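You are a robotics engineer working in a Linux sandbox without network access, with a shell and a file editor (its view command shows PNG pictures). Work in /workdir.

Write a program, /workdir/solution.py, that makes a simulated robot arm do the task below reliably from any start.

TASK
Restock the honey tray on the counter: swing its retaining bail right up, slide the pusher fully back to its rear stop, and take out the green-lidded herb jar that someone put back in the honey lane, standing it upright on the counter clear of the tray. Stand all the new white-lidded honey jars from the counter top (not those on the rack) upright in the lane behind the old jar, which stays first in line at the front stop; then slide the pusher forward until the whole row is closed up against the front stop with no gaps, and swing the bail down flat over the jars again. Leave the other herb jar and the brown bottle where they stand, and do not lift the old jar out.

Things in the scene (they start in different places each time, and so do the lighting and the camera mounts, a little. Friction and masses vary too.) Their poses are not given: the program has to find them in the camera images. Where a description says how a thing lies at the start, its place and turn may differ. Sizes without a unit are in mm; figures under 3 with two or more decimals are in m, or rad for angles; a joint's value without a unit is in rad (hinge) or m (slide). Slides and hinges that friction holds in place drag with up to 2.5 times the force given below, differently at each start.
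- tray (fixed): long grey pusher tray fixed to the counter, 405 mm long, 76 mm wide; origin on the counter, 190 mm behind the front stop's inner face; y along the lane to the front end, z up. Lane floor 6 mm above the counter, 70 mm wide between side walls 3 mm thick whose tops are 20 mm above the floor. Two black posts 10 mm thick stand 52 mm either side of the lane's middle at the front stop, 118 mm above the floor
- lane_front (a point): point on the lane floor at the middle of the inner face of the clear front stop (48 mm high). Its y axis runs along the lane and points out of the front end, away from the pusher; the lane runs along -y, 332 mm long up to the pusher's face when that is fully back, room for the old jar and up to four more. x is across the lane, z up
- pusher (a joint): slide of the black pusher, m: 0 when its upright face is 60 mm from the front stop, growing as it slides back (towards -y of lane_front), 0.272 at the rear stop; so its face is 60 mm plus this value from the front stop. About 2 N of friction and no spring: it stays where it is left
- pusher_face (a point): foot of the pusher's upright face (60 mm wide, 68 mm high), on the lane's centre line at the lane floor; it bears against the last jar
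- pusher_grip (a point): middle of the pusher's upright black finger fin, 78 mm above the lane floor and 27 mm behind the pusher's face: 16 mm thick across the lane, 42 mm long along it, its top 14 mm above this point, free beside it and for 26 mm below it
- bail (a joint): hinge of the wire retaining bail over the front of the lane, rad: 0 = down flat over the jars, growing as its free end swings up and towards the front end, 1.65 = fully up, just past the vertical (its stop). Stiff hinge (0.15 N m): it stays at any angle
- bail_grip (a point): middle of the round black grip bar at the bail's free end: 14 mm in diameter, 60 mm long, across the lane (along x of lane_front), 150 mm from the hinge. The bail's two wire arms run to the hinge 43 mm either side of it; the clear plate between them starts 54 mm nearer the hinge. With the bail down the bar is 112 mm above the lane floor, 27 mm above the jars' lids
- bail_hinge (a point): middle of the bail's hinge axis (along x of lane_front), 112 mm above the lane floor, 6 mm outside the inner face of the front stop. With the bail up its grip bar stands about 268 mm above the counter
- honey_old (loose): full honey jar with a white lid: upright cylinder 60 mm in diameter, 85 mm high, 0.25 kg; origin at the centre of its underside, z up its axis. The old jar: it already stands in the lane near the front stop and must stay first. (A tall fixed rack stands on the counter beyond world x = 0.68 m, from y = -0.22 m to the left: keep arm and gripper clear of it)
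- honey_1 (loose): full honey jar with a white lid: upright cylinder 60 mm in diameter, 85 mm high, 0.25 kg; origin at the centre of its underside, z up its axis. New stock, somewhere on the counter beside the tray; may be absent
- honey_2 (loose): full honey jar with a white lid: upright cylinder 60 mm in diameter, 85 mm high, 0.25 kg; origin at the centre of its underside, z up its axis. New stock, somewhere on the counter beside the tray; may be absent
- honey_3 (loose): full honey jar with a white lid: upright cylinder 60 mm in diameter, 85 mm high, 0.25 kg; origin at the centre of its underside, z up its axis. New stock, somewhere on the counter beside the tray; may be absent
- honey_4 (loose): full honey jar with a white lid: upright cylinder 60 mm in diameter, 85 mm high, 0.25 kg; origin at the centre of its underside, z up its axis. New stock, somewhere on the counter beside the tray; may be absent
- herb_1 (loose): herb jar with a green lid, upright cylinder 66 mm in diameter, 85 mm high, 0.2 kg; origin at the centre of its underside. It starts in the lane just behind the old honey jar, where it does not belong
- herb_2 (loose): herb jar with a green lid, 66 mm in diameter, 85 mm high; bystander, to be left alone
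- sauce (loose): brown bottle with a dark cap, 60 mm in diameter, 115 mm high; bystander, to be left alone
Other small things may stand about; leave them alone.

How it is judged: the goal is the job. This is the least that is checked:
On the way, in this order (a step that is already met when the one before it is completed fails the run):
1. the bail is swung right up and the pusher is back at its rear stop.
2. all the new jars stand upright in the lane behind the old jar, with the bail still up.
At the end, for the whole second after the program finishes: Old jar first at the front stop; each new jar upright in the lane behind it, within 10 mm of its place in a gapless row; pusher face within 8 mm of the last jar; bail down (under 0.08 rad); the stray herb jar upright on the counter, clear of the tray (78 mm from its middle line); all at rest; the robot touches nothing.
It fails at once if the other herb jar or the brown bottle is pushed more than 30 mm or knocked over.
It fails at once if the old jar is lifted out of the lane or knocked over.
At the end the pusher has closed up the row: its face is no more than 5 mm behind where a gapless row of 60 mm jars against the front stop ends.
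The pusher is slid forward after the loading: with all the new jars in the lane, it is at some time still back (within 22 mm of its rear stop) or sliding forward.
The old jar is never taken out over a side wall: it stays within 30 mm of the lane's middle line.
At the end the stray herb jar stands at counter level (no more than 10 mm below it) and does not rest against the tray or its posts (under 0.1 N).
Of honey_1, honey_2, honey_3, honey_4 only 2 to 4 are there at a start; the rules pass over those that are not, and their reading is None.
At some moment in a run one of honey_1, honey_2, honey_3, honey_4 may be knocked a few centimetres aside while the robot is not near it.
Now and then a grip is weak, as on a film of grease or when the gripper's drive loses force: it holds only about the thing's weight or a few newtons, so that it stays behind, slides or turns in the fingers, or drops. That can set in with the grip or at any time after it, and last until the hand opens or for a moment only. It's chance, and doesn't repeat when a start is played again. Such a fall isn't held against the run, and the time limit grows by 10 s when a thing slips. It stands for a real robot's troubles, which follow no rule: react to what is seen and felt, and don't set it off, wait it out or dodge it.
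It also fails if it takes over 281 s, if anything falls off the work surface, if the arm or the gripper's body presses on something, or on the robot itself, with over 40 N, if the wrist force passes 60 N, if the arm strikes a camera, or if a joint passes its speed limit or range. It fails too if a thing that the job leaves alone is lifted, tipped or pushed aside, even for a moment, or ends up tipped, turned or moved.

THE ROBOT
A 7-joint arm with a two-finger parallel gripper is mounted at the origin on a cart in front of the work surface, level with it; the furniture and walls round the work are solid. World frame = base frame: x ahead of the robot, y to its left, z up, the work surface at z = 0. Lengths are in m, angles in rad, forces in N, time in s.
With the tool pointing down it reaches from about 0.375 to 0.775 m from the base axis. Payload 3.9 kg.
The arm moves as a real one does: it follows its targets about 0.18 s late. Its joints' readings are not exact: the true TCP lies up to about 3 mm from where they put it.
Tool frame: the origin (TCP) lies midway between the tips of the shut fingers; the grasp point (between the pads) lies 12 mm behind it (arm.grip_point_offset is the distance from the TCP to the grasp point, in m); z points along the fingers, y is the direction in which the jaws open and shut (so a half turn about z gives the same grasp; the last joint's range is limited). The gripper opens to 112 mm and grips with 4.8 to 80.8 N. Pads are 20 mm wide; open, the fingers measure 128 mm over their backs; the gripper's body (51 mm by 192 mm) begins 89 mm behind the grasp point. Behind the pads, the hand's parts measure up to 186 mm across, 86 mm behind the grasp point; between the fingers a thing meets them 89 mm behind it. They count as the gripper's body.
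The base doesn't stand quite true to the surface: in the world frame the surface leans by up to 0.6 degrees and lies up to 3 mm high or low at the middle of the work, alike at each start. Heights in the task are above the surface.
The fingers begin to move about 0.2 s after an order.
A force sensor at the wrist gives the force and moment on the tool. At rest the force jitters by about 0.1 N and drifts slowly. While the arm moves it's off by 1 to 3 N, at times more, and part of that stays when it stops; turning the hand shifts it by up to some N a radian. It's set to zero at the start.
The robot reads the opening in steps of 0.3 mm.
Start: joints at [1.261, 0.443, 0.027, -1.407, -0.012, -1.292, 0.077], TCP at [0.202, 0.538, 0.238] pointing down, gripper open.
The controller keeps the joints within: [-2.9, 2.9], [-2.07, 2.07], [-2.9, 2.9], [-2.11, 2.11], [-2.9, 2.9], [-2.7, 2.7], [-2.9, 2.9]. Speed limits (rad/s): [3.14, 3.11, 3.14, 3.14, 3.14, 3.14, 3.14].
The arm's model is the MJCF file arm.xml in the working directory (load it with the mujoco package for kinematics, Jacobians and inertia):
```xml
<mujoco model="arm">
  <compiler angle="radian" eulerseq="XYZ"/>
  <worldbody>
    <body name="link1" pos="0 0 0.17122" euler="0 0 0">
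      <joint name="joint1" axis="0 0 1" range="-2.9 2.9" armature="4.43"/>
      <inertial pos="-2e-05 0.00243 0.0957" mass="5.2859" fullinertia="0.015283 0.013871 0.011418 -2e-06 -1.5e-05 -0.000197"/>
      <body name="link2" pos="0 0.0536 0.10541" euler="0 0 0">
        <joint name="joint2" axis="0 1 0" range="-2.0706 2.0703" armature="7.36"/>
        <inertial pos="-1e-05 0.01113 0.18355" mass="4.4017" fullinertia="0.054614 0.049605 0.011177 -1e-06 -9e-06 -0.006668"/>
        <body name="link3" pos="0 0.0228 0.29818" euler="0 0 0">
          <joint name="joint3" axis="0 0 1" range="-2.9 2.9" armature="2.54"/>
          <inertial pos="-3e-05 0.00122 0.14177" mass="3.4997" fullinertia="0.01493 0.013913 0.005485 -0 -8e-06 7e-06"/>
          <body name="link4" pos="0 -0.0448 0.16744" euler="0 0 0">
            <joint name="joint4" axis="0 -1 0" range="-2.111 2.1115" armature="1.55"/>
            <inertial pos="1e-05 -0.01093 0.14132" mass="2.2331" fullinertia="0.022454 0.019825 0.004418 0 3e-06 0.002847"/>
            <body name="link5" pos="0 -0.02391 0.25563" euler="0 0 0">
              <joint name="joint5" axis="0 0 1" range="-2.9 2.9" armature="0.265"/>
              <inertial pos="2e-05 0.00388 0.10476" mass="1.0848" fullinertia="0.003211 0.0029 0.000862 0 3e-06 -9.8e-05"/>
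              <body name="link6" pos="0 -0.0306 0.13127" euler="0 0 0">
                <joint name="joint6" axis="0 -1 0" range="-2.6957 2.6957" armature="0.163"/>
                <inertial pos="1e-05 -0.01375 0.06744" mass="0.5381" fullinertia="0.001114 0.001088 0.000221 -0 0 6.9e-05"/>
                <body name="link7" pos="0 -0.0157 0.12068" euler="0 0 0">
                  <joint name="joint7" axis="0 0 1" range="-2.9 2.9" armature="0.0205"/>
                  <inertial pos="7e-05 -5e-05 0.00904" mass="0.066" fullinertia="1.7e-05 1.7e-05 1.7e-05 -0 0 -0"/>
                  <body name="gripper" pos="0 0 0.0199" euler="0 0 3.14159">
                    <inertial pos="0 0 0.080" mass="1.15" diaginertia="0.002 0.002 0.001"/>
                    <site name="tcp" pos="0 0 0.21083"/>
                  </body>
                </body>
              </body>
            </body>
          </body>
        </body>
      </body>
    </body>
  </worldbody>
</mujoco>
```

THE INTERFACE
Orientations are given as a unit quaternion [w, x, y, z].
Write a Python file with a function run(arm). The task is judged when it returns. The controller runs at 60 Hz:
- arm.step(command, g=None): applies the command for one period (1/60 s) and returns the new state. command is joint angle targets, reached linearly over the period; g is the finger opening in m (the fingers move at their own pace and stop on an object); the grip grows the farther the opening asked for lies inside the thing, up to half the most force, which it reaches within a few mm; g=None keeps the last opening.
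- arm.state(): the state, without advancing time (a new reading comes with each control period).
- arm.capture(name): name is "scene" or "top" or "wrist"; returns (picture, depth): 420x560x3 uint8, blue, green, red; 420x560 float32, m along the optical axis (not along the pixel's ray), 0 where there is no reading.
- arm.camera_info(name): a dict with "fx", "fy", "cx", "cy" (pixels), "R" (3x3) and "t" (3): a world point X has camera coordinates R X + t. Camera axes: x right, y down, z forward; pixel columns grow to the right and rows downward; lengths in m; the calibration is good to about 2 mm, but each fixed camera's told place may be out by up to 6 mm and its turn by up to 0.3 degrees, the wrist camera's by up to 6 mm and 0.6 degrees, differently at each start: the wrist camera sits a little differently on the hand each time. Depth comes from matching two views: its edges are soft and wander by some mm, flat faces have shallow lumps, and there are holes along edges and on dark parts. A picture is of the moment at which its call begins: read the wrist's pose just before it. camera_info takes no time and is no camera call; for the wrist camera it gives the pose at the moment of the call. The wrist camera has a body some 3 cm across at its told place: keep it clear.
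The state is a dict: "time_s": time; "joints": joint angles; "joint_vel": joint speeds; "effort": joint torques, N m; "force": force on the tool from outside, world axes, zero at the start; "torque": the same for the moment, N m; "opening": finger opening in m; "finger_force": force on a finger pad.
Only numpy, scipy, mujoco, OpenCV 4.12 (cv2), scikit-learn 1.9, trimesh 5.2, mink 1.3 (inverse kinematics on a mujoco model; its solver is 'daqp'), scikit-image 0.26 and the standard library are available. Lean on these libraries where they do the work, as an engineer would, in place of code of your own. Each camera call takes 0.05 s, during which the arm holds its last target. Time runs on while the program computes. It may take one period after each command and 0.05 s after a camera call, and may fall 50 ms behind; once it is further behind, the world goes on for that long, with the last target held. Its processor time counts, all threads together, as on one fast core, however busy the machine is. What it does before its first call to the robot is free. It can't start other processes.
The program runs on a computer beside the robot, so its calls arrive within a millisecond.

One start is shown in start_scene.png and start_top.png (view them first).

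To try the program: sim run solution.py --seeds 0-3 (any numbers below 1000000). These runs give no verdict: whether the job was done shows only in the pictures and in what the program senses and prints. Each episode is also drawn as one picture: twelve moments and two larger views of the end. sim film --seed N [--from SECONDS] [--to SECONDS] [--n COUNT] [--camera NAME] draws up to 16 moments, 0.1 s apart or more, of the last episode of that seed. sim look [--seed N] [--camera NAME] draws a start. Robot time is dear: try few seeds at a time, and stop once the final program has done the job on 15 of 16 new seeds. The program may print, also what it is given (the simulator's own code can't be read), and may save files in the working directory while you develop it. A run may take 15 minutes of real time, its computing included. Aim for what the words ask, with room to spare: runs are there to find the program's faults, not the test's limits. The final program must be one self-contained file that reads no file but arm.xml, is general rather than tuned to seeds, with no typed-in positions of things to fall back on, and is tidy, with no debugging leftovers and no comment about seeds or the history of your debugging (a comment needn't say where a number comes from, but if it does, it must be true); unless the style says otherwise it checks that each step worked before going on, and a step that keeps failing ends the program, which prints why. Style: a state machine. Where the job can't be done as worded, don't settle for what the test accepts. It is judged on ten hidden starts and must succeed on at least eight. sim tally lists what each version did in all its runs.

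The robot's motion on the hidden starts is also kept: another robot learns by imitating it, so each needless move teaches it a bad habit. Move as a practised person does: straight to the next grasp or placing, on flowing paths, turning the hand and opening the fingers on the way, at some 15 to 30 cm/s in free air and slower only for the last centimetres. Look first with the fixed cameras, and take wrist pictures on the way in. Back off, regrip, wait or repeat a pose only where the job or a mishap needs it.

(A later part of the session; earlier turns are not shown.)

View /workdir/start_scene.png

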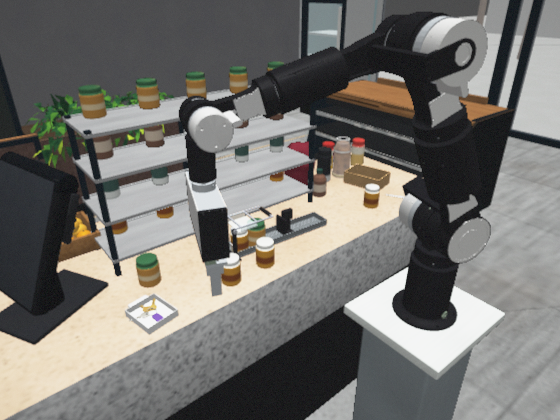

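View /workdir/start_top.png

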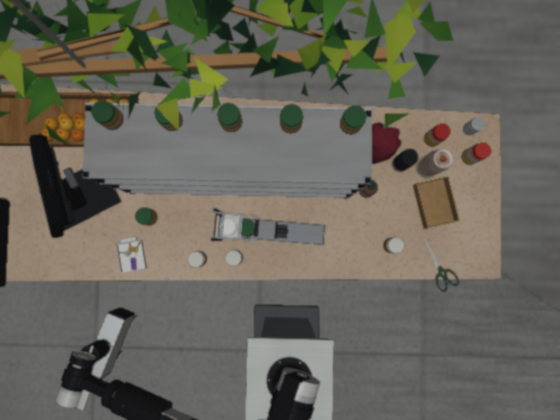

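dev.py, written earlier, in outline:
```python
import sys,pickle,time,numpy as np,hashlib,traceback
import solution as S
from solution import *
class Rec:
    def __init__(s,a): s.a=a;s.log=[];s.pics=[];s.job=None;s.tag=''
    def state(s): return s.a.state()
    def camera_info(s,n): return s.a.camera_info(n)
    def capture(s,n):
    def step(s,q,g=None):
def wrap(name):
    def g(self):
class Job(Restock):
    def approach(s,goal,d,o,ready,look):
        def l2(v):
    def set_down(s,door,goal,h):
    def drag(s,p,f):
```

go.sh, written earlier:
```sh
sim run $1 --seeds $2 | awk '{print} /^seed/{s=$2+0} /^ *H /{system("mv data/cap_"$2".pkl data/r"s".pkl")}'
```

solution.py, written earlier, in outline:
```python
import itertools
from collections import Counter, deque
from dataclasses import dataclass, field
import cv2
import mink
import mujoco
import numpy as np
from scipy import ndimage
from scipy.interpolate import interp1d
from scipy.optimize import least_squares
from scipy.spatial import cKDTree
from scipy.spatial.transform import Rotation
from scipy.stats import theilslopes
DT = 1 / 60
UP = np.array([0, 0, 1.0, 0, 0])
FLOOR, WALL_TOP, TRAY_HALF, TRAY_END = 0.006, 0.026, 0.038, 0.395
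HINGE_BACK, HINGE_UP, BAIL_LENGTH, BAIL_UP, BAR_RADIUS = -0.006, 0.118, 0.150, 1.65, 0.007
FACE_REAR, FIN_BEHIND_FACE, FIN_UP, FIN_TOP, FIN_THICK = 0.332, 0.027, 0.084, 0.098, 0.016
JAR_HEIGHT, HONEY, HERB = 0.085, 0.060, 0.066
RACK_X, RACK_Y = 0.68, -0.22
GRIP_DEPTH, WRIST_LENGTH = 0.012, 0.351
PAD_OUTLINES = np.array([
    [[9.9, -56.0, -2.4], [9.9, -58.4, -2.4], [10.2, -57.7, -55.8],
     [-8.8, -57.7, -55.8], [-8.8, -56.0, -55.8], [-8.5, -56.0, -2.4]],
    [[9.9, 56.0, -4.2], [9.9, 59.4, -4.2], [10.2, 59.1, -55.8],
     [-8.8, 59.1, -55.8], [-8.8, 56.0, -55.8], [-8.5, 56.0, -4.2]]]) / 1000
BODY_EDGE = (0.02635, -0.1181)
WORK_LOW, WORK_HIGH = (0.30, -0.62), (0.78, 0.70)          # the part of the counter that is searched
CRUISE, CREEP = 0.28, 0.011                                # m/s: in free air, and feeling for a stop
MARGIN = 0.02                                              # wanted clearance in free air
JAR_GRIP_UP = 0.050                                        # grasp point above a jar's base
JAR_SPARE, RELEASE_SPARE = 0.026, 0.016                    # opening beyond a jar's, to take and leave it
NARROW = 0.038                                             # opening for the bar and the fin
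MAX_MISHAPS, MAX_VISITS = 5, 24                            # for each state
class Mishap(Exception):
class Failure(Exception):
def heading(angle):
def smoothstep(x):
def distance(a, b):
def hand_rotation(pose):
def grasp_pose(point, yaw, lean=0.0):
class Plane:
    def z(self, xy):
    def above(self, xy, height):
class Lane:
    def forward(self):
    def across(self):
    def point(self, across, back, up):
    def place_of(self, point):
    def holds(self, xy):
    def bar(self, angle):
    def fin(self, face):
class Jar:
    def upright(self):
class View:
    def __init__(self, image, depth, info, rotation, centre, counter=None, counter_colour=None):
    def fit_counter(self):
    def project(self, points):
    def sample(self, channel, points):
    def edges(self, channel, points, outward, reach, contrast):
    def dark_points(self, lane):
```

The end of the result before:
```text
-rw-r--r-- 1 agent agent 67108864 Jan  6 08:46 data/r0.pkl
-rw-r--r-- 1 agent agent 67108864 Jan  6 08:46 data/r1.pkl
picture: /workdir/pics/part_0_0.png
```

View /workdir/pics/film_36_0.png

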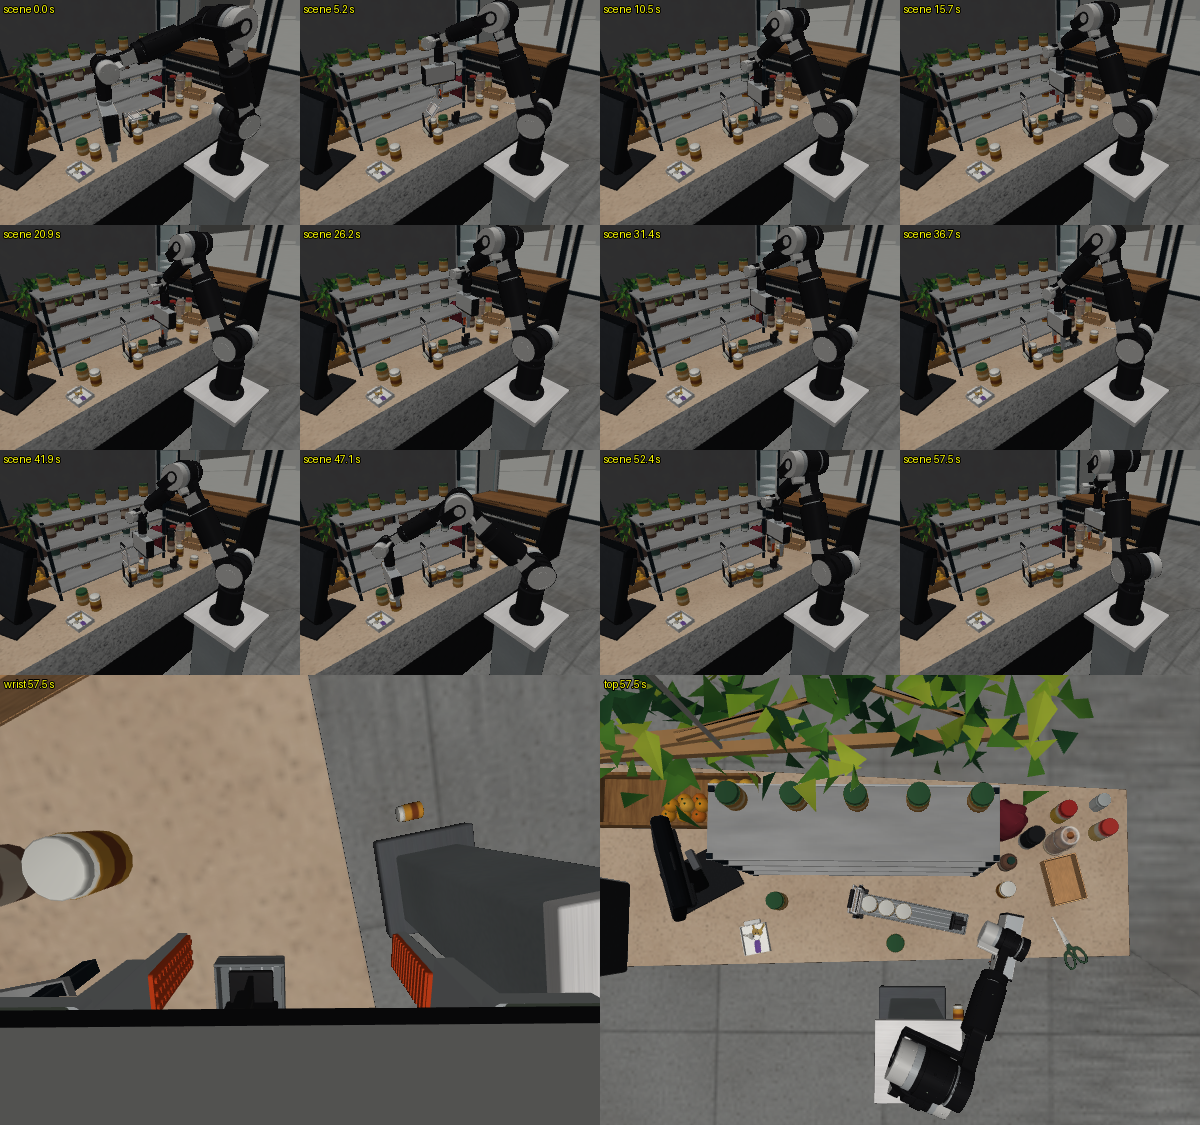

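```bash
cd /workdir; sim film --seed 0 --from 40 --to 53 --n 16 --camera top; cp pics/part_0_0.png a.png; ls -t pics | head -4
```

```text
picture: /workdir/pics/part_1_0.png
part_1_0.png
part_0_0.png
film_36_1.png
film_36_0.png
```

View /workdir/pics/part_1_0.png

View /workdir/pics/part_0_0.png

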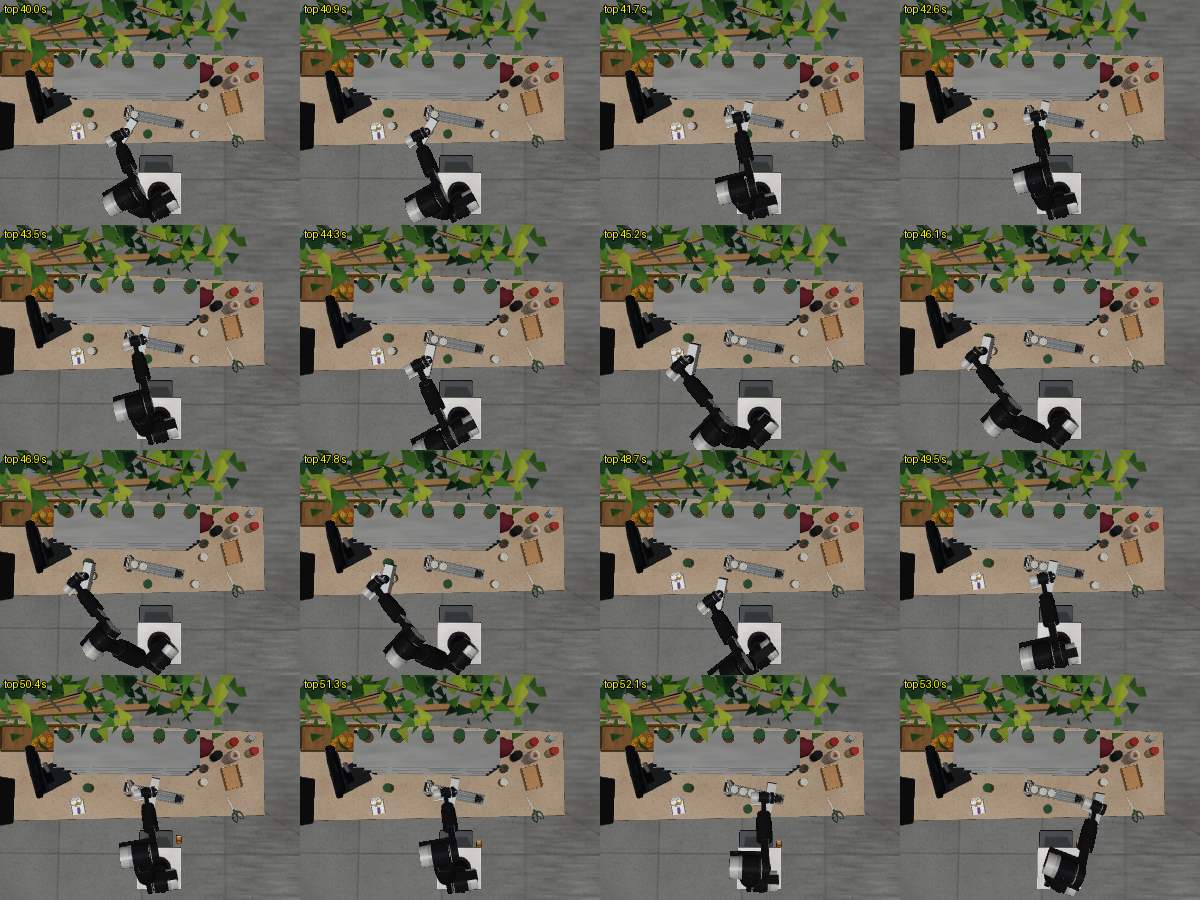

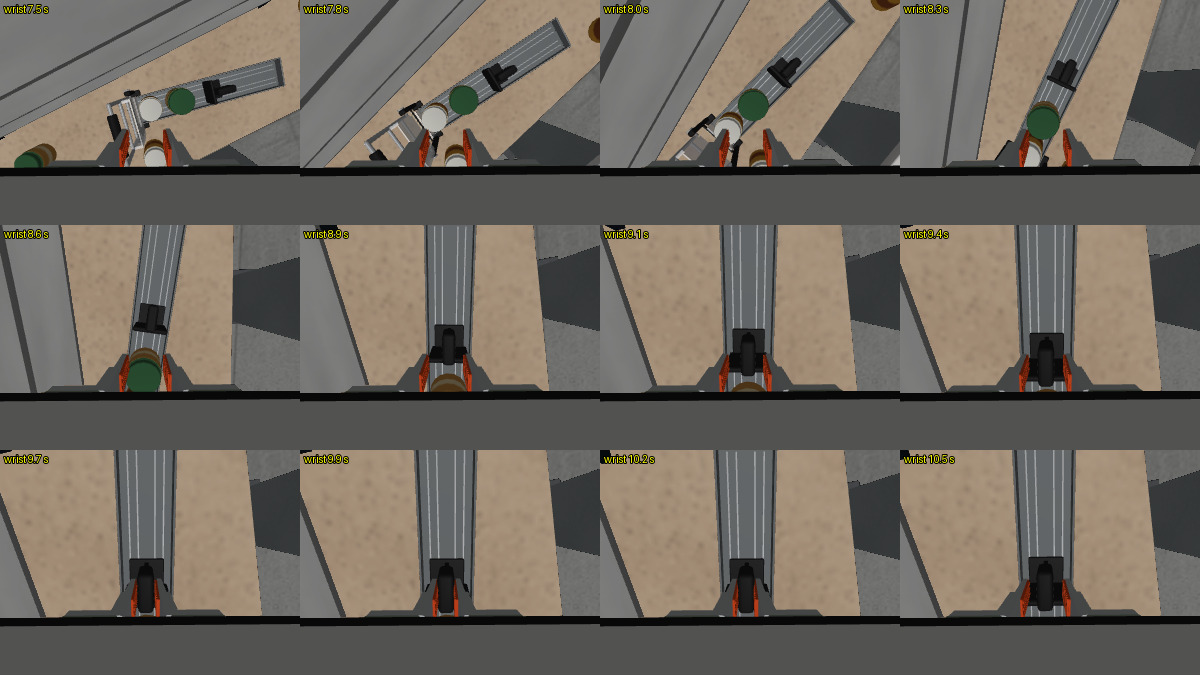

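```bash
cd /workdir; sim film --seed 0 --from 49.0 --to 50.5 --n 12 --camera top; cat > dev2.py <<'E'
import sys;sys.path.insert(0,'/workdir')
import dev
def hook(s,q,g):
    if len(s.log)>60*28: raise dev.Failure('cut')
    return q,g
dev.HOOK=hook
run=dev.run
E
sh go.sh dev2.py 1; ls -t pics | head -3
```

```text
picture: /workdir/pics/part_2_0.png
seed 1: ran (30.45 s, 0.28 s of it while the program computed)
  peaks (forces smoothed over 0.04 s; joint_speed as a share of its limit): {'wrist_N': 34.12, 'joint_speed': 0.4}
  printed:
    6.0 s, raise_bail: the bail stopped short
    stopped cut
    raise_bail 0.0-6.0 F36 corr[ 5.7 -7.9 -1.6] stop0 x1.1 b-7.5 | recover 6.0-7.2 F7 | raise_bail 7.2-9.6 F22 corr[0. 0. 0.] stop0 x-0.0 b-15.2 | pull_pusher 9.6-14.9 F20 stop1 x0.0 b357.7 | pick 14.9-18.0 F15 corr[-1.5 -6.2  1.2] | set_aside 18.0-20.8 F13 dz0.4 | pick 20.8-23.6 F13 corr[ 3.8 -4.4  0.3] | load 23.6-26.6 F18 dz0.4 | pick 26.6-29.0 F18 corr[ 0.7 -0.8 -0.4]
    H 23016d
seed 1 drawn, picture: /workdir/pics/film_37_1.png
1 run
film_37_1.png
part_2_0.png
part_1_0.png
```

View /workdir/pics/part_2_0.png

```bash
cd /workdir; cat > lg.py <<'E'
import sys,pickle,numpy as np,cv2,mujoco
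from solution import *
np.set_printoptions(precision=1,suppress=True,linewidth=190,floatmode='fixed',sign=' ')
m=mujoco.MjModel.from_xml_path('arm.xml');D=mujoco.MjData(m)
def fk(q):
    D.qpos[:]=q;mujoco.mj_kinematics(m,D);return D.site_xpos[0].copy(),D.site_xmat[0].reshape(3,3).copy()
def load(n): return pickle.load(open(f'data/r{n}.pkl','rb'))
def view(d,i):
    n,t,st,z,a,b=d['pics'][i];im=cv2.imdecode(a,1);dp=(cv2.imdecode(b,-1)*1e-4).astype('float32')
    if n=='top': R=np.array(z['R']).T;return im,View(im,dp,z,R,d['shift']-R@z['t'],d['topc'])
    p,R=fk(st['joints']);return im,View(im,dp,z,R@d['cam'][0],p+R@d['cam'][1],d['lane'].counter,np.array([150,180,215.]))
if __name__=='__main__':
  d=load(sys.argv[1]);l=d['lane']
  L=lambda p:np.r_[l.place_of(p),p[2]-l.counter.z(p)]*1e3
  for rng in sys.argv[2:]:
    a,b,k=eval(rng)
    for tag,q,g,st,pose in [x for x in d['log'] if a<=x[3]['time_s']<=b][::k]:
        F=st['force'];print('%.2f'%st['time_s'],tag[:6],L(fk(q)[0]),L(fk(st['joints'])[0]),'F',np.r_[F[:2]@l.across,-F[:2]@l.forward,F[2]],'g%.1f o%.1f ff%.1f'%(g*1e3,st['opening']*1e3,st['finger_force']))
    print()
E
python3 lg.py 1 3.0,6.1,4 12.0,15.4,4 17.8,18.5,2 20.2,21.3,3
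```

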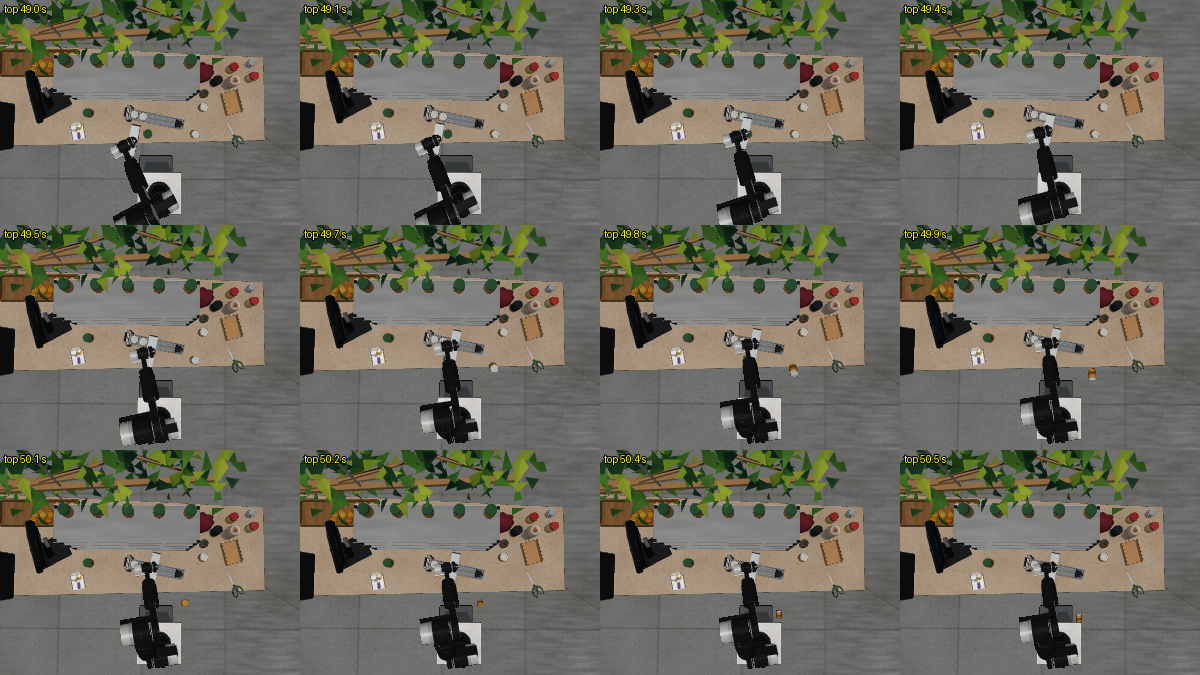

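```text
3.00 raise_ [ -0.0 144.0 113.7] [   1.2  140.9  133.1] F [-1.0  0.2 -0.6] g38.0 o37.8 ff0.0
3.07 raise_ [ -0.0 144.0 110.2] [   1.4  141.8  125.5] F [-0.6 -0.0 -0.4] g38.0 o37.8 ff0.0
3.13 raise_ [ -0.0 144.0 107.6] [   1.2  142.3  119.4] F [-0.7 -0.2  0.2] g38.0 o37.8 ff0.0
3.20 raise_ [   0.0  144.0  106.3] [   1.0  142.8  114.5] F [ 0.3 -0.0 -0.8] g38.0 o37.8 ff0.0
3.27 raise_ [   0.0  144.0  106.0] [   0.7  143.0  110.9] F [-0.2 -0.2 -0.6] g38.0 o37.8 ff0.0
3.33 raise_ [ -0.0 144.0 106.0] [   0.4  143.1  108.6] F [-0.6 -0.2 -0.5] g12.0 o37.8 ff0.0
3.40 raise_ [ -0.0 144.0 106.0] [   0.3  143.3  107.4] F [-0.3 -0.3  0.1] g12.0 o37.8 ff0.0
3.47 raise_ [ -0.0 144.0 106.0] [   0.3  143.8  106.8] F [-0.3 -0.1  0.2] g12.0 o37.8 ff0.0
3.53 raise_ [   0.0  144.0  106.0] [   0.2  144.0  106.6] F [-0.5 -0.3  0.1] g12.0 o35.4 ff0.0
3.60 raise_ [ -0.0 144.0 106.0] [   0.2  144.1  106.5] F [-0.2 -0.3 -0.2] g12.0 o28.6 ff0.0
3.67 raise_ [ -0.0 144.0 106.0] [   0.2  144.1  106.4] F [-0.3 -0.4 -0.1] g12.0 o20.3 ff0.0
3.73 raise_ [   0.0  144.0  106.0] [   0.1  144.1  106.3] F [-0.3 -0.4 -0.0] g12.0 o14.1 ff0.2
3.80 raise_ [ -0.0 144.0 106.3] [   0.1  144.3  106.3] F [ 0.0  0.6  1.7] g12.0 o13.4 ff40.4
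3.87 raise_ [ -0.0 144.0 108.3] [   0.1  144.3  106.3] F [-0.1  0.3  1.6] g12.0 o13.4 ff40.4
3.93 raise_ [ -0.0 143.8 113.6] [   0.1  144.3  106.3] F [-0.2  0.3  1.7] g12.0 o13.4 ff40.4
4.00 raise_ [ -0.0 143.1 122.3] [   0.0  144.3  106.3] F [ 4.1  0.3 -1.3] g12.0 o13.4 ff40.4
4.07 raise_ [   0.1  141.5  133.1] [ -0.1 144.3 108.1] F [ 8.4 -0.5 -5.7] g12.0 o13.4 ff40.4
4.13 raise_ [   0.3  139.0  144.2] [ -0.1 144.1 114.1] F [ 8.2 -5.5 -7.9] g12.0 o13.4 ff40.4
4.20 raise_ [   0.4  135.6  155.0] [ -0.0 143.4 122.7] F [ 7.5 -7.7 -8.2] g12.0 o13.4 ff40.4
4.27 raise_ [   0.6  131.3  165.5] [   0.0  141.8  132.7] F [ 7.6 -6.7 -8.2] g12.0 o13.4 ff40.4
4.33 raise_ [   0.8  126.3  175.7] [   0.1  139.5  143.2] F [ 6.3 -0.2 -6.2] g12.0 o13.4 ff40.4
4.40 raise_ [   0.9  120.6  185.5] [   0.2  136.4  153.8] F [ 6.0  5.4 -3.7] g12.0 o13.4 ff40.4
4.47 raise_ [   1.0  114.3  195.0] [   0.3  132.6  164.2] F [ 5.6  7.7 -3.6] g12.0 o13.4 ff40.4
4.53 raise_ [   1.2  107.3  203.9] [   0.4  128.2  174.2] F [ 5.5  8.9 -2.1] g12.0 o13.4 ff40.4
4.60 raise_ [   1.3   99.7  212.2] [   0.4  123.1  183.9] F [ 5.0 11.2 -0.2] g12.0 o13.4 ff40.4
4.67 raise_ [   1.4   91.6  220.1] [   0.5  117.4  193.2] F [  4.2  13.2   0.6] g12.0 o13.4 ff40.4
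4.73 raise_ [   1.5   82.9  227.3] [   0.6  111.2  202.1] F [  3.4  14.3   4.4] g12.0 o13.4 ff40.4
4.80 raise_ [   1.6   73.7  233.8] [   0.7  104.3  210.5] F [  2.1  16.2   7.1] g12.0 o13.4 ff40.4
4.87 raise_ [   1.6   64.1  239.8] [   0.8   96.9  218.4] F [  1.3  17.8  10.1] g12.0 o13.4 ff40.4
4.93 raise_ [   1.7   54.2  245.0] [   0.8   89.0  225.7] F [-0.6 19.8 14.2] g12.0 o13.4 ff40.4
5.00 raise_ [   1.7   43.9  249.6] [   0.9   80.7  232.5] F [-2.2 21.7 19.7] g12.0 o13.4 ff40.4
5.07 raise_ [   1.6   33.4  253.5] [   1.0   71.8  238.7] F [-3.7 22.6 24.6] g12.0 o13.4 ff40.4
5.13 raise_ [   1.5   22.8  256.6] [   1.1   62.2  244.2] F [-3.7 19.0 25.0] g12.0 o13.4 ff40.4
5.20 raise_ [   1.4   13.0  258.8] [   1.1   51.6  248.6] F [-4.9 14.6 20.1] g12.0 o13.4 ff40.4
5.27 raise_ [   1.3    5.1  260.0] [   1.1   40.6  252.4] F [-2.6  9.2  6.6] g12.0 o13.4 ff40.4
5.33 raise_ [  1.3  -1.0 260.4] [   1.1   29.7  255.5] F [-2.7  7.5  6.3] g12.0 o13.4 ff40.4
5.40 raise_ [  1.2  -5.7 260.5] [   1.1   20.7  257.9] F [-2.5  7.4  6.5] g12.0 o13.4 ff40.4
5.47 raise_ [  1.2  -9.3 260.5] [   1.2   13.6  259.3] F [-2.8  7.2 10.3] g12.0 o13.4 ff40.4
5.53 raise_ [  1.1 -12.1 260.7] [   1.2    8.0  260.2] F [-2.8  7.2 13.0] g12.0 o13.4 ff40.4
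5.60 raise_ [  1.1 -14.2 260.8] [   1.2    3.5  260.7] F [-3.6  6.5 13.7] g12.0 o13.4 ff40.4
5.67 raise_ [  1.0 -15.8 260.9] [  1.2  -0.0 260.8] F [-3.0  6.3 10.8] g12.0 o13.4 ff40.4
5.73 raise_ [  1.0 -16.8 261.1] [  1.2  -2.7 260.8] F [-2.7  5.4  8.9] g12.0 o13.4 ff40.4
5.80 raise_ [  0.9 -17.3 261.2] [  1.2  -4.7 260.7] F [-2.1  5.8  7.6] g12.0 o13.4 ff40.4
5.87 raise_ [  0.9 -17.4 261.3] [  1.1  -6.1 260.7] F [-1.6  5.8  6.4] g12.0 o13.4 ff40.4
5.93 raise_ [  0.9 -17.4 261.4] [  1.1  -6.9 260.7] F [-1.4  5.8  5.2] g12.0 o13.4 ff40.4
6.00 raise_ [  0.9 -17.4 261.4] [  1.1  -7.4 260.6] F [-1.6  6.0  4.7] g12.0 o13.4 ff40.4
6.07 recove [  0.8 -17.4 261.5] [  1.1  -7.6 260.6] F [-0.9  6.0  4.0] g38.0 o13.4 ff40.4

12.00 pull_p [ -0.0 213.7 110.8] [   3.0  206.8  156.2] F [ 0.6  1.1 -0.4] g38.0 o37.8 ff0.0
12.07 pull_p [ -0.0 213.7 100.0] [   2.9  210.0  139.9] F [ 0.1 -0.8 -1.0] g38.0 o37.8 ff0.0
12.13 pull_p [ -0.0 213.7  91.7] [   2.6  211.7  125.2] F [-0.2 -0.7 -1.1] g38.0 o37.8 ff0.0
12.20 pull_p [ -0.0 213.7  85.3] [   2.4  212.5  112.8] F [-0.5 -1.1  0.1] g38.0 o37.8 ff0.0
12.27 pull_p [ -0.0 213.7  80.4] [   2.3  212.8  102.9] F [-0.3 -1.2 -1.0] g38.0 o37.8 ff0.0
12.33 pull_p [ -0.0 213.7  76.7] [   2.3  212.9   95.1] F [ 0.1  0.0 -0.3] g38.0 o37.8 ff0.0
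12.40 pull_p [ -0.0 213.7  73.9] [   2.2  213.0   88.4] F [-0.2 -0.2  0.4] g38.0 o37.8 ff0.0
12.47 pull_p [ -0.0 213.7  72.4] [   1.7  213.1   82.8] F [-0.6 -1.0  0.3] g38.0 o37.8 ff0.0
12.53 pull_p [   0.0  213.7   72.0] [   1.1  213.2   78.5] F [-0.7 -0.6  0.1] g38.0 o37.8 ff0.0
12.60 pull_p [   0.0  213.7   72.0] [   0.7  213.3   75.6] F [-0.5 -1.0  0.2] g13.0 o37.8 ff0.0
12.67 pull_p [ -0.0 213.7  72.0] [   0.5  213.4   73.9] F [-0.4 -0.8  0.4] g13.0 o37.8 ff0.0
12.73 pull_p [ -0.0 213.7  72.0] [   0.4  213.4   73.1] F [-0.6 -0.7  0.4] g13.0 o37.8 ff0.0
12.80 pull_p [ -0.0 213.7  72.0] [   0.4  213.5   72.8] F [-0.5 -0.8  0.3] g13.0 o35.4 ff0.0
12.87 pull_p [ -0.0 213.7  72.0] [   0.3  213.5   72.6] F [-0.5 -0.8  0.1] g13.0 o28.6 ff0.0
12.93 pull_p [   0.0  213.7   72.0] [   0.3  213.5   72.4] F [-0.4 -0.9  0.2] g13.0 o20.3 ff0.0
13.00 pull_p [   0.0  213.8   72.0] [   0.2  213.5   72.3] F [-0.6 -0.9  2.5] g13.0 o15.8 ff40.4
13.07 pull_p [   0.0  214.7   72.0] [   0.2  213.5   72.3] F [-0.6 -1.0  3.1] g13.0 o15.8 ff40.4
13.13 pull_p [   0.0  218.2   72.0] [   0.2  213.6   72.3] F [-0.4 -4.1  3.5] g13.0 o15.8 ff40.4
13.20 pull_p [   0.0  225.3   72.1] [   0.2  214.2   72.3] F [ 1.3 -6.5  3.9] g13.0 o15.8 ff40.4
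13.27 pull_p [   0.1  235.4   72.2] [   0.1  216.9   72.2] F [ 4.6 -7.4 17.2] g13.0 o15.8 ff40.4
13.33 pull_p [   0.2  246.7   72.5] [   0.2  222.3   72.3] F [ 3.5 -7.2 13.7] g13.0 o15.8 ff40.4
13.40 pull_p [   0.2  258.0   72.9] [   0.2  230.4   72.3] F [-0.5 -6.5 17.7] g13.0 o15.8 ff40.4
13.47 pull_p [   0.3  269.3   73.3] [   0.2  240.2   72.4] F [-0.3 -6.0 14.5] g13.0 o15.8 ff40.4
13.53 pull_p [   0.3  280.7   73.6] [   0.2  250.8   72.4] F [ 0.4 -6.7 11.4] g13.0 o15.8 ff40.4
13.60 pull_p [   0.3  292.0   73.8] [   0.2  261.9   72.5] F [ 1.0 -5.8  8.9] g13.0 o15.8 ff40.4
13.67 pull_p [   0.3  303.3   74.0] [   0.2  273.1   72.6] F [ 2.7 -6.4  6.8] g13.0 o15.8 ff40.4
13.73 pull_p [   0.4  314.6   74.1] [   0.1  284.3   72.6] F [ 2.3 -6.5  5.4] g13.0 o15.8 ff40.4
13.80 pull_p [   0.4  324.7   74.2] [   0.1  295.6   72.7] F [ 2.5 -5.3  4.5] g13.0 o15.8 ff40.4
13.87 pull_p [   0.5  332.6   74.2] [   0.1  306.6   72.7] F [ 2.8 -5.9  4.5] g13.0 o15.8 ff40.4
13.93 pull_p [   0.6  338.7   74.3] [   0.1  316.9   72.8] F [ 2.2 -6.0  5.3] g13.0 o15.8 ff40.4
14.00 pull_p [   0.6  343.4   74.4] [   0.1  325.7   72.8] F [ 2.3 -5.3  5.4] g13.0 o15.8 ff40.4
14.07 pull_p [   0.7  347.0   74.5] [   0.1  332.9   72.9] F [ 2.2 -5.2  5.4] g13.0 o15.8 ff40.4
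14.13 pull_p [   0.7  349.8   74.6] [   0.1  338.5   72.9] F [ 2.6 -5.6  4.6] g13.0 o15.8 ff40.4
14.20 pull_p [   0.8  351.9   74.7] [   0.1  342.9   72.9] F [ 2.9 -5.5  4.6] g13.0 o15.8 ff40.4
14.27 pull_p [   0.8  353.5   74.7] [   0.1  346.3   72.9] F [ 2.5 -5.4  3.6] g13.0 o15.8 ff40.4
14.33 pull_p [   0.9  354.7   74.8] [   0.1  348.9   73.0] F [ 2.3 -5.5  2.9] g13.0 o15.8 ff40.4
14.40 pull_p [   0.9  355.7   74.8] [   0.1  350.9   73.0] F [ 2.5 -5.8  2.6] g13.0 o15.8 ff40.4
14.47 pull_p [   1.0  356.5   74.8] [   0.1  352.4   73.0] F [ 2.4 -6.2  1.8] g13.0 o15.8 ff40.4
14.53 pull_p [   1.0  357.2   74.8] [   0.1  353.6   73.0] F [ 2.3 -5.9  1.6] g13.0 o15.8 ff40.4
14.60 pull_p [   1.0  357.9   74.9] [   0.1  354.5   73.0] F [ 2.6 -5.9  1.4] g13.0 o15.8 ff40.4
14.67 pull_p [   1.1  358.7   74.9] [   0.1  355.4   73.0] F [ 2.5 -5.8  1.6] g13.0 o15.8 ff40.4
14.73 pull_p [   1.1  359.4   74.9] [   0.1  356.1   73.0] F [ 2.1 -5.9  1.5] g13.0 o15.8 ff40.4
14.80 pull_p [   1.1  360.1   74.9] [   0.1  356.9   73.0] F [ 2.3 -5.7  1.4] g13.0 o15.8 ff40.4
14.87 pull_p [   1.2  360.9   74.9] [   0.1  357.6   73.0] F [ 2.2 -5.9  1.4] g13.0 o15.8 ff40.4
14.93 pull_p [   0.0  357.7   73.0] [   0.0  357.7   73.0] F [  3.3 -12.8   3.1] g13.0 o15.8 ff40.4
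15.05 pick [   0.0  357.7   73.0] [   0.0  357.7   73.0] F [  2.8 -13.3   6.2] g38.0 o15.8 ff40.4
15.12 pick [   0.0  357.7   73.0] [   0.0  357.7   72.9] F [  2.8 -13.2   6.2] g38.0 o15.8 ff40.4
15.18 pick [   0.0  357.7   73.0] [ -0.1 358.1  72.9] F [-1.3 -0.2 -0.4] g38.0 o18.6 ff0.0
15.25 pick [   0.0  357.7   73.3] [   0.1  358.1   72.9] F [ 0.0 -2.0 -0.2] g38.0 o25.5 ff0.0
15.32 pick [   0.0  357.7   75.3] [   0.2  358.1   72.9] F [ 0.2 -1.8 -0.3] g38.0 o33.4 ff0.0
15.38 pick [   0.0  357.7   80.5] [   0.1  358.2   72.9] F [-0.2 -0.7  0.1] g38.0 o36.8 ff0.0

17.80 pick [ -1.4 108.3  46.7] [ -1.6 105.6  56.6] F [-0.5 -0.7 -0.2] g92.0 o91.8 ff0.0
17.83 pick [ -1.4 108.3  45.6] [ -1.7 106.1  54.2] F [-0.4 -1.0 -0.2] g92.0 o91.8 ff0.0
17.87 pick [ -1.4 108.3  44.8] [ -1.8 106.5  52.0] F [ 0.2 -0.6  0.1] g92.0 o91.8 ff0.0
17.90 pick [ -1.4 108.3  44.4] [ -1.8 106.8  50.1] F [-0.0 -0.9 -0.2] g92.0 o91.8 ff0.0
17.93 pick [ -1.4 108.3  44.2] [ -1.8 107.1  48.5] F [-0.2 -1.1 -0.3] g92.0 o91.8 ff0.0
17.97 pick [ -1.4 108.3  44.2] [ -1.8 107.3  47.2] F [-0.2 -0.8 -0.3] g92.0 o91.8 ff0.0
18.05 set_as [ -1.4 108.3  44.2] [ -1.7 107.7  45.2] F [-0.4 -0.8 -0.1] g63.0 o91.8 ff0.0
18.08 set_as [ -1.4 108.3  44.2] [ -1.7 107.8  44.8] F [-0.3 -0.6 -0.2] g63.0 o91.8 ff0.0
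18.12 set_as [ -1.4 108.3  44.2] [ -1.6 107.9  44.6] F [-0.3 -0.5  0.0] g63.0 o91.8 ff0.0
18.15 set_as [ -1.4 108.3  44.2] [ -1.5 107.9  44.5] F [-0.4 -0.6 -0.1] g63.0 o91.8 ff0.0
18.18 set_as [ -1.4 108.3  44.2] [ -1.4 108.0  44.4] F [-0.5 -0.6  0.2] g63.0 o91.5 ff0.0
18.22 set_as [ -1.4 108.3  44.2] [ -1.4 108.0  44.4] F [-0.4 -0.6  0.3] g63.0 o89.4 ff0.0
18.25 set_as [ -1.4 108.3  44.2] [ -1.3 108.0  44.4] F [-0.4 -0.5  0.2] g63.0 o86.0 ff0.0
18.28 set_as [ -1.4 108.3  44.2] [ -1.3 108.0  44.4] F [-0.4 -0.5  0.3] g63.0 o82.2 ff0.0
18.32 set_as [ -1.4 108.3  44.2] [ -1.3 108.1  44.4] F [-0.5 -0.6  0.1] g63.0 o78.4 ff0.0
18.35 set_as [ -1.4 108.3  44.2] [ -1.3 108.1  44.4] F [-0.3 -0.5  0.2] g63.0 o74.3 ff0.0
18.38 set_as [ -1.4 108.3  44.2] [ -1.3 108.1  44.4] F [-0.5 -0.7  0.2] g63.0 o70.2 ff0.0
18.42 set_as [ -1.4 108.3  44.2] [ -1.2 108.1  44.4] F [ 1.1 -0.4 -0.6] g63.0 o66.7 ff0.6
18.45 set_as [ -1.4 108.3  44.3] [ -1.2 108.1  44.4] F [-1.1 -0.9  2.2] g63.0 o65.4 ff40.4
18.48 set_as [ -1.4 108.3  44.5] [ -1.2 108.1  44.4] F [-1.0 -0.7  2.1] g63.0 o65.4 ff40.4

20.20 set_as [ 114.4  164.0   42.8] [ 115.3  163.9   49.9] F [-0.5 -1.0 -1.6] g63.0 o65.4 ff40.4
20.25 set_as [ 114.4  164.0   41.8] [ 116.2  163.9   48.2] F [-0.3 -0.6 -2.0] g63.0 o65.4 ff40.4
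20.30 set_as [ 114.4  164.0   41.0] [ 116.6  163.8   46.6] F [-0.4 -0.4 -2.3] g63.0 o65.4 ff40.4
20.35 set_as [ 114.4  164.0   40.3] [ 116.2  164.0   45.0] F [-0.3 -0.4 -2.1] g63.0 o65.4 ff40.4
20.40 set_as [ 114.4  164.0   39.7] [ 115.7  164.3   43.6] F [-0.8 -0.3 -2.2] g63.0 o65.4 ff40.4
20.45 set_as [ 114.4  164.0   39.1] [ 115.4  164.4   42.4] F [-0.2 -0.4 -2.5] g63.0 o65.4 ff40.4
20.50 set_as [ 114.4  164.0   38.6] [ 115.1  164.4   41.5] F [-0.4 -0.5 -2.1] g63.0 o65.4 ff40.4
20.55 set_as [ 114.4  164.0   38.0] [ 115.0  164.4   40.7] F [-0.5 -0.2 -1.8] g63.0 o65.4 ff40.4
20.60 set_as [ 114.4  164.0   37.5] [ 114.9  164.4   39.9] F [-0.7 -0.2 -1.9] g63.0 o65.4 ff40.4
20.65 set_as [ 114.4  164.0   36.9] [ 114.8  164.4   39.3] F [-0.6 -0.2 -1.9] g63.0 o65.4 ff40.4
20.70 set_as [ 114.4  164.0   36.4] [ 114.7  164.4   38.6] F [-0.3 -0.2 -1.5] g63.0 o65.4 ff40.4
20.75 set_as [ 114.8  164.5   38.4] [ 114.8  164.5   38.4] F [-2.6  0.4 12.2] g63.0 o65.4 ff40.4
20.85 pick [ 114.8  164.5   38.4] [ 114.9  164.6   38.4] F [-1.8 -2.3 12.4] g82.0 o65.4 ff40.4
20.90 pick [ 114.8  164.5   38.4] [ 114.9  164.7   38.4] F [-0.9 -2.2 11.6] g82.0 o65.4 ff40.4
20.95 pick [ 114.8  164.5   38.4] [ 114.9  164.8   38.4] F [-0.6 -2.4 11.4] g82.0 o65.4 ff40.4
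21.00 pick [ 114.8  164.5   38.4] [ 114.7  164.9   38.2] F [-1.6 -0.3 -0.5] g82.0 o68.1 ff0.0
21.05 pick [ 114.8  164.5   38.5] [ 114.7  165.1   38.2] F [-0.9 -0.2 -0.5] g82.0 o73.3 ff0.0
21.10 pick [ 114.8  164.5   39.3] [ 114.7  165.2   38.2] F [-1.0 -0.2 -0.3] g82.0 o78.4 ff0.0
21.15 pick [ 114.8  164.5   41.7] [ 114.7  165.2   38.2] F [-0.9 -0.2 -0.4] g82.0 o80.8 ff0.0
21.20 pick [ 114.8  164.5   46.0] [ 114.7  165.2   38.2] F [-0.6 -0.3 -0.1] g82.0 o81.5 ff0.0
21.25 pick [ 114.8  164.5   52.3] [ 114.4  165.2   38.2] F [ 0.1 -0.1 -0.2] g82.0 o81.9 ff0.0
21.30 pick [ 114.8  164.5   60.6] [ 112.4  165.3   38.4] F [-0.7 -0.4 -1.3] g82.0 o81.9 ff0.0
```

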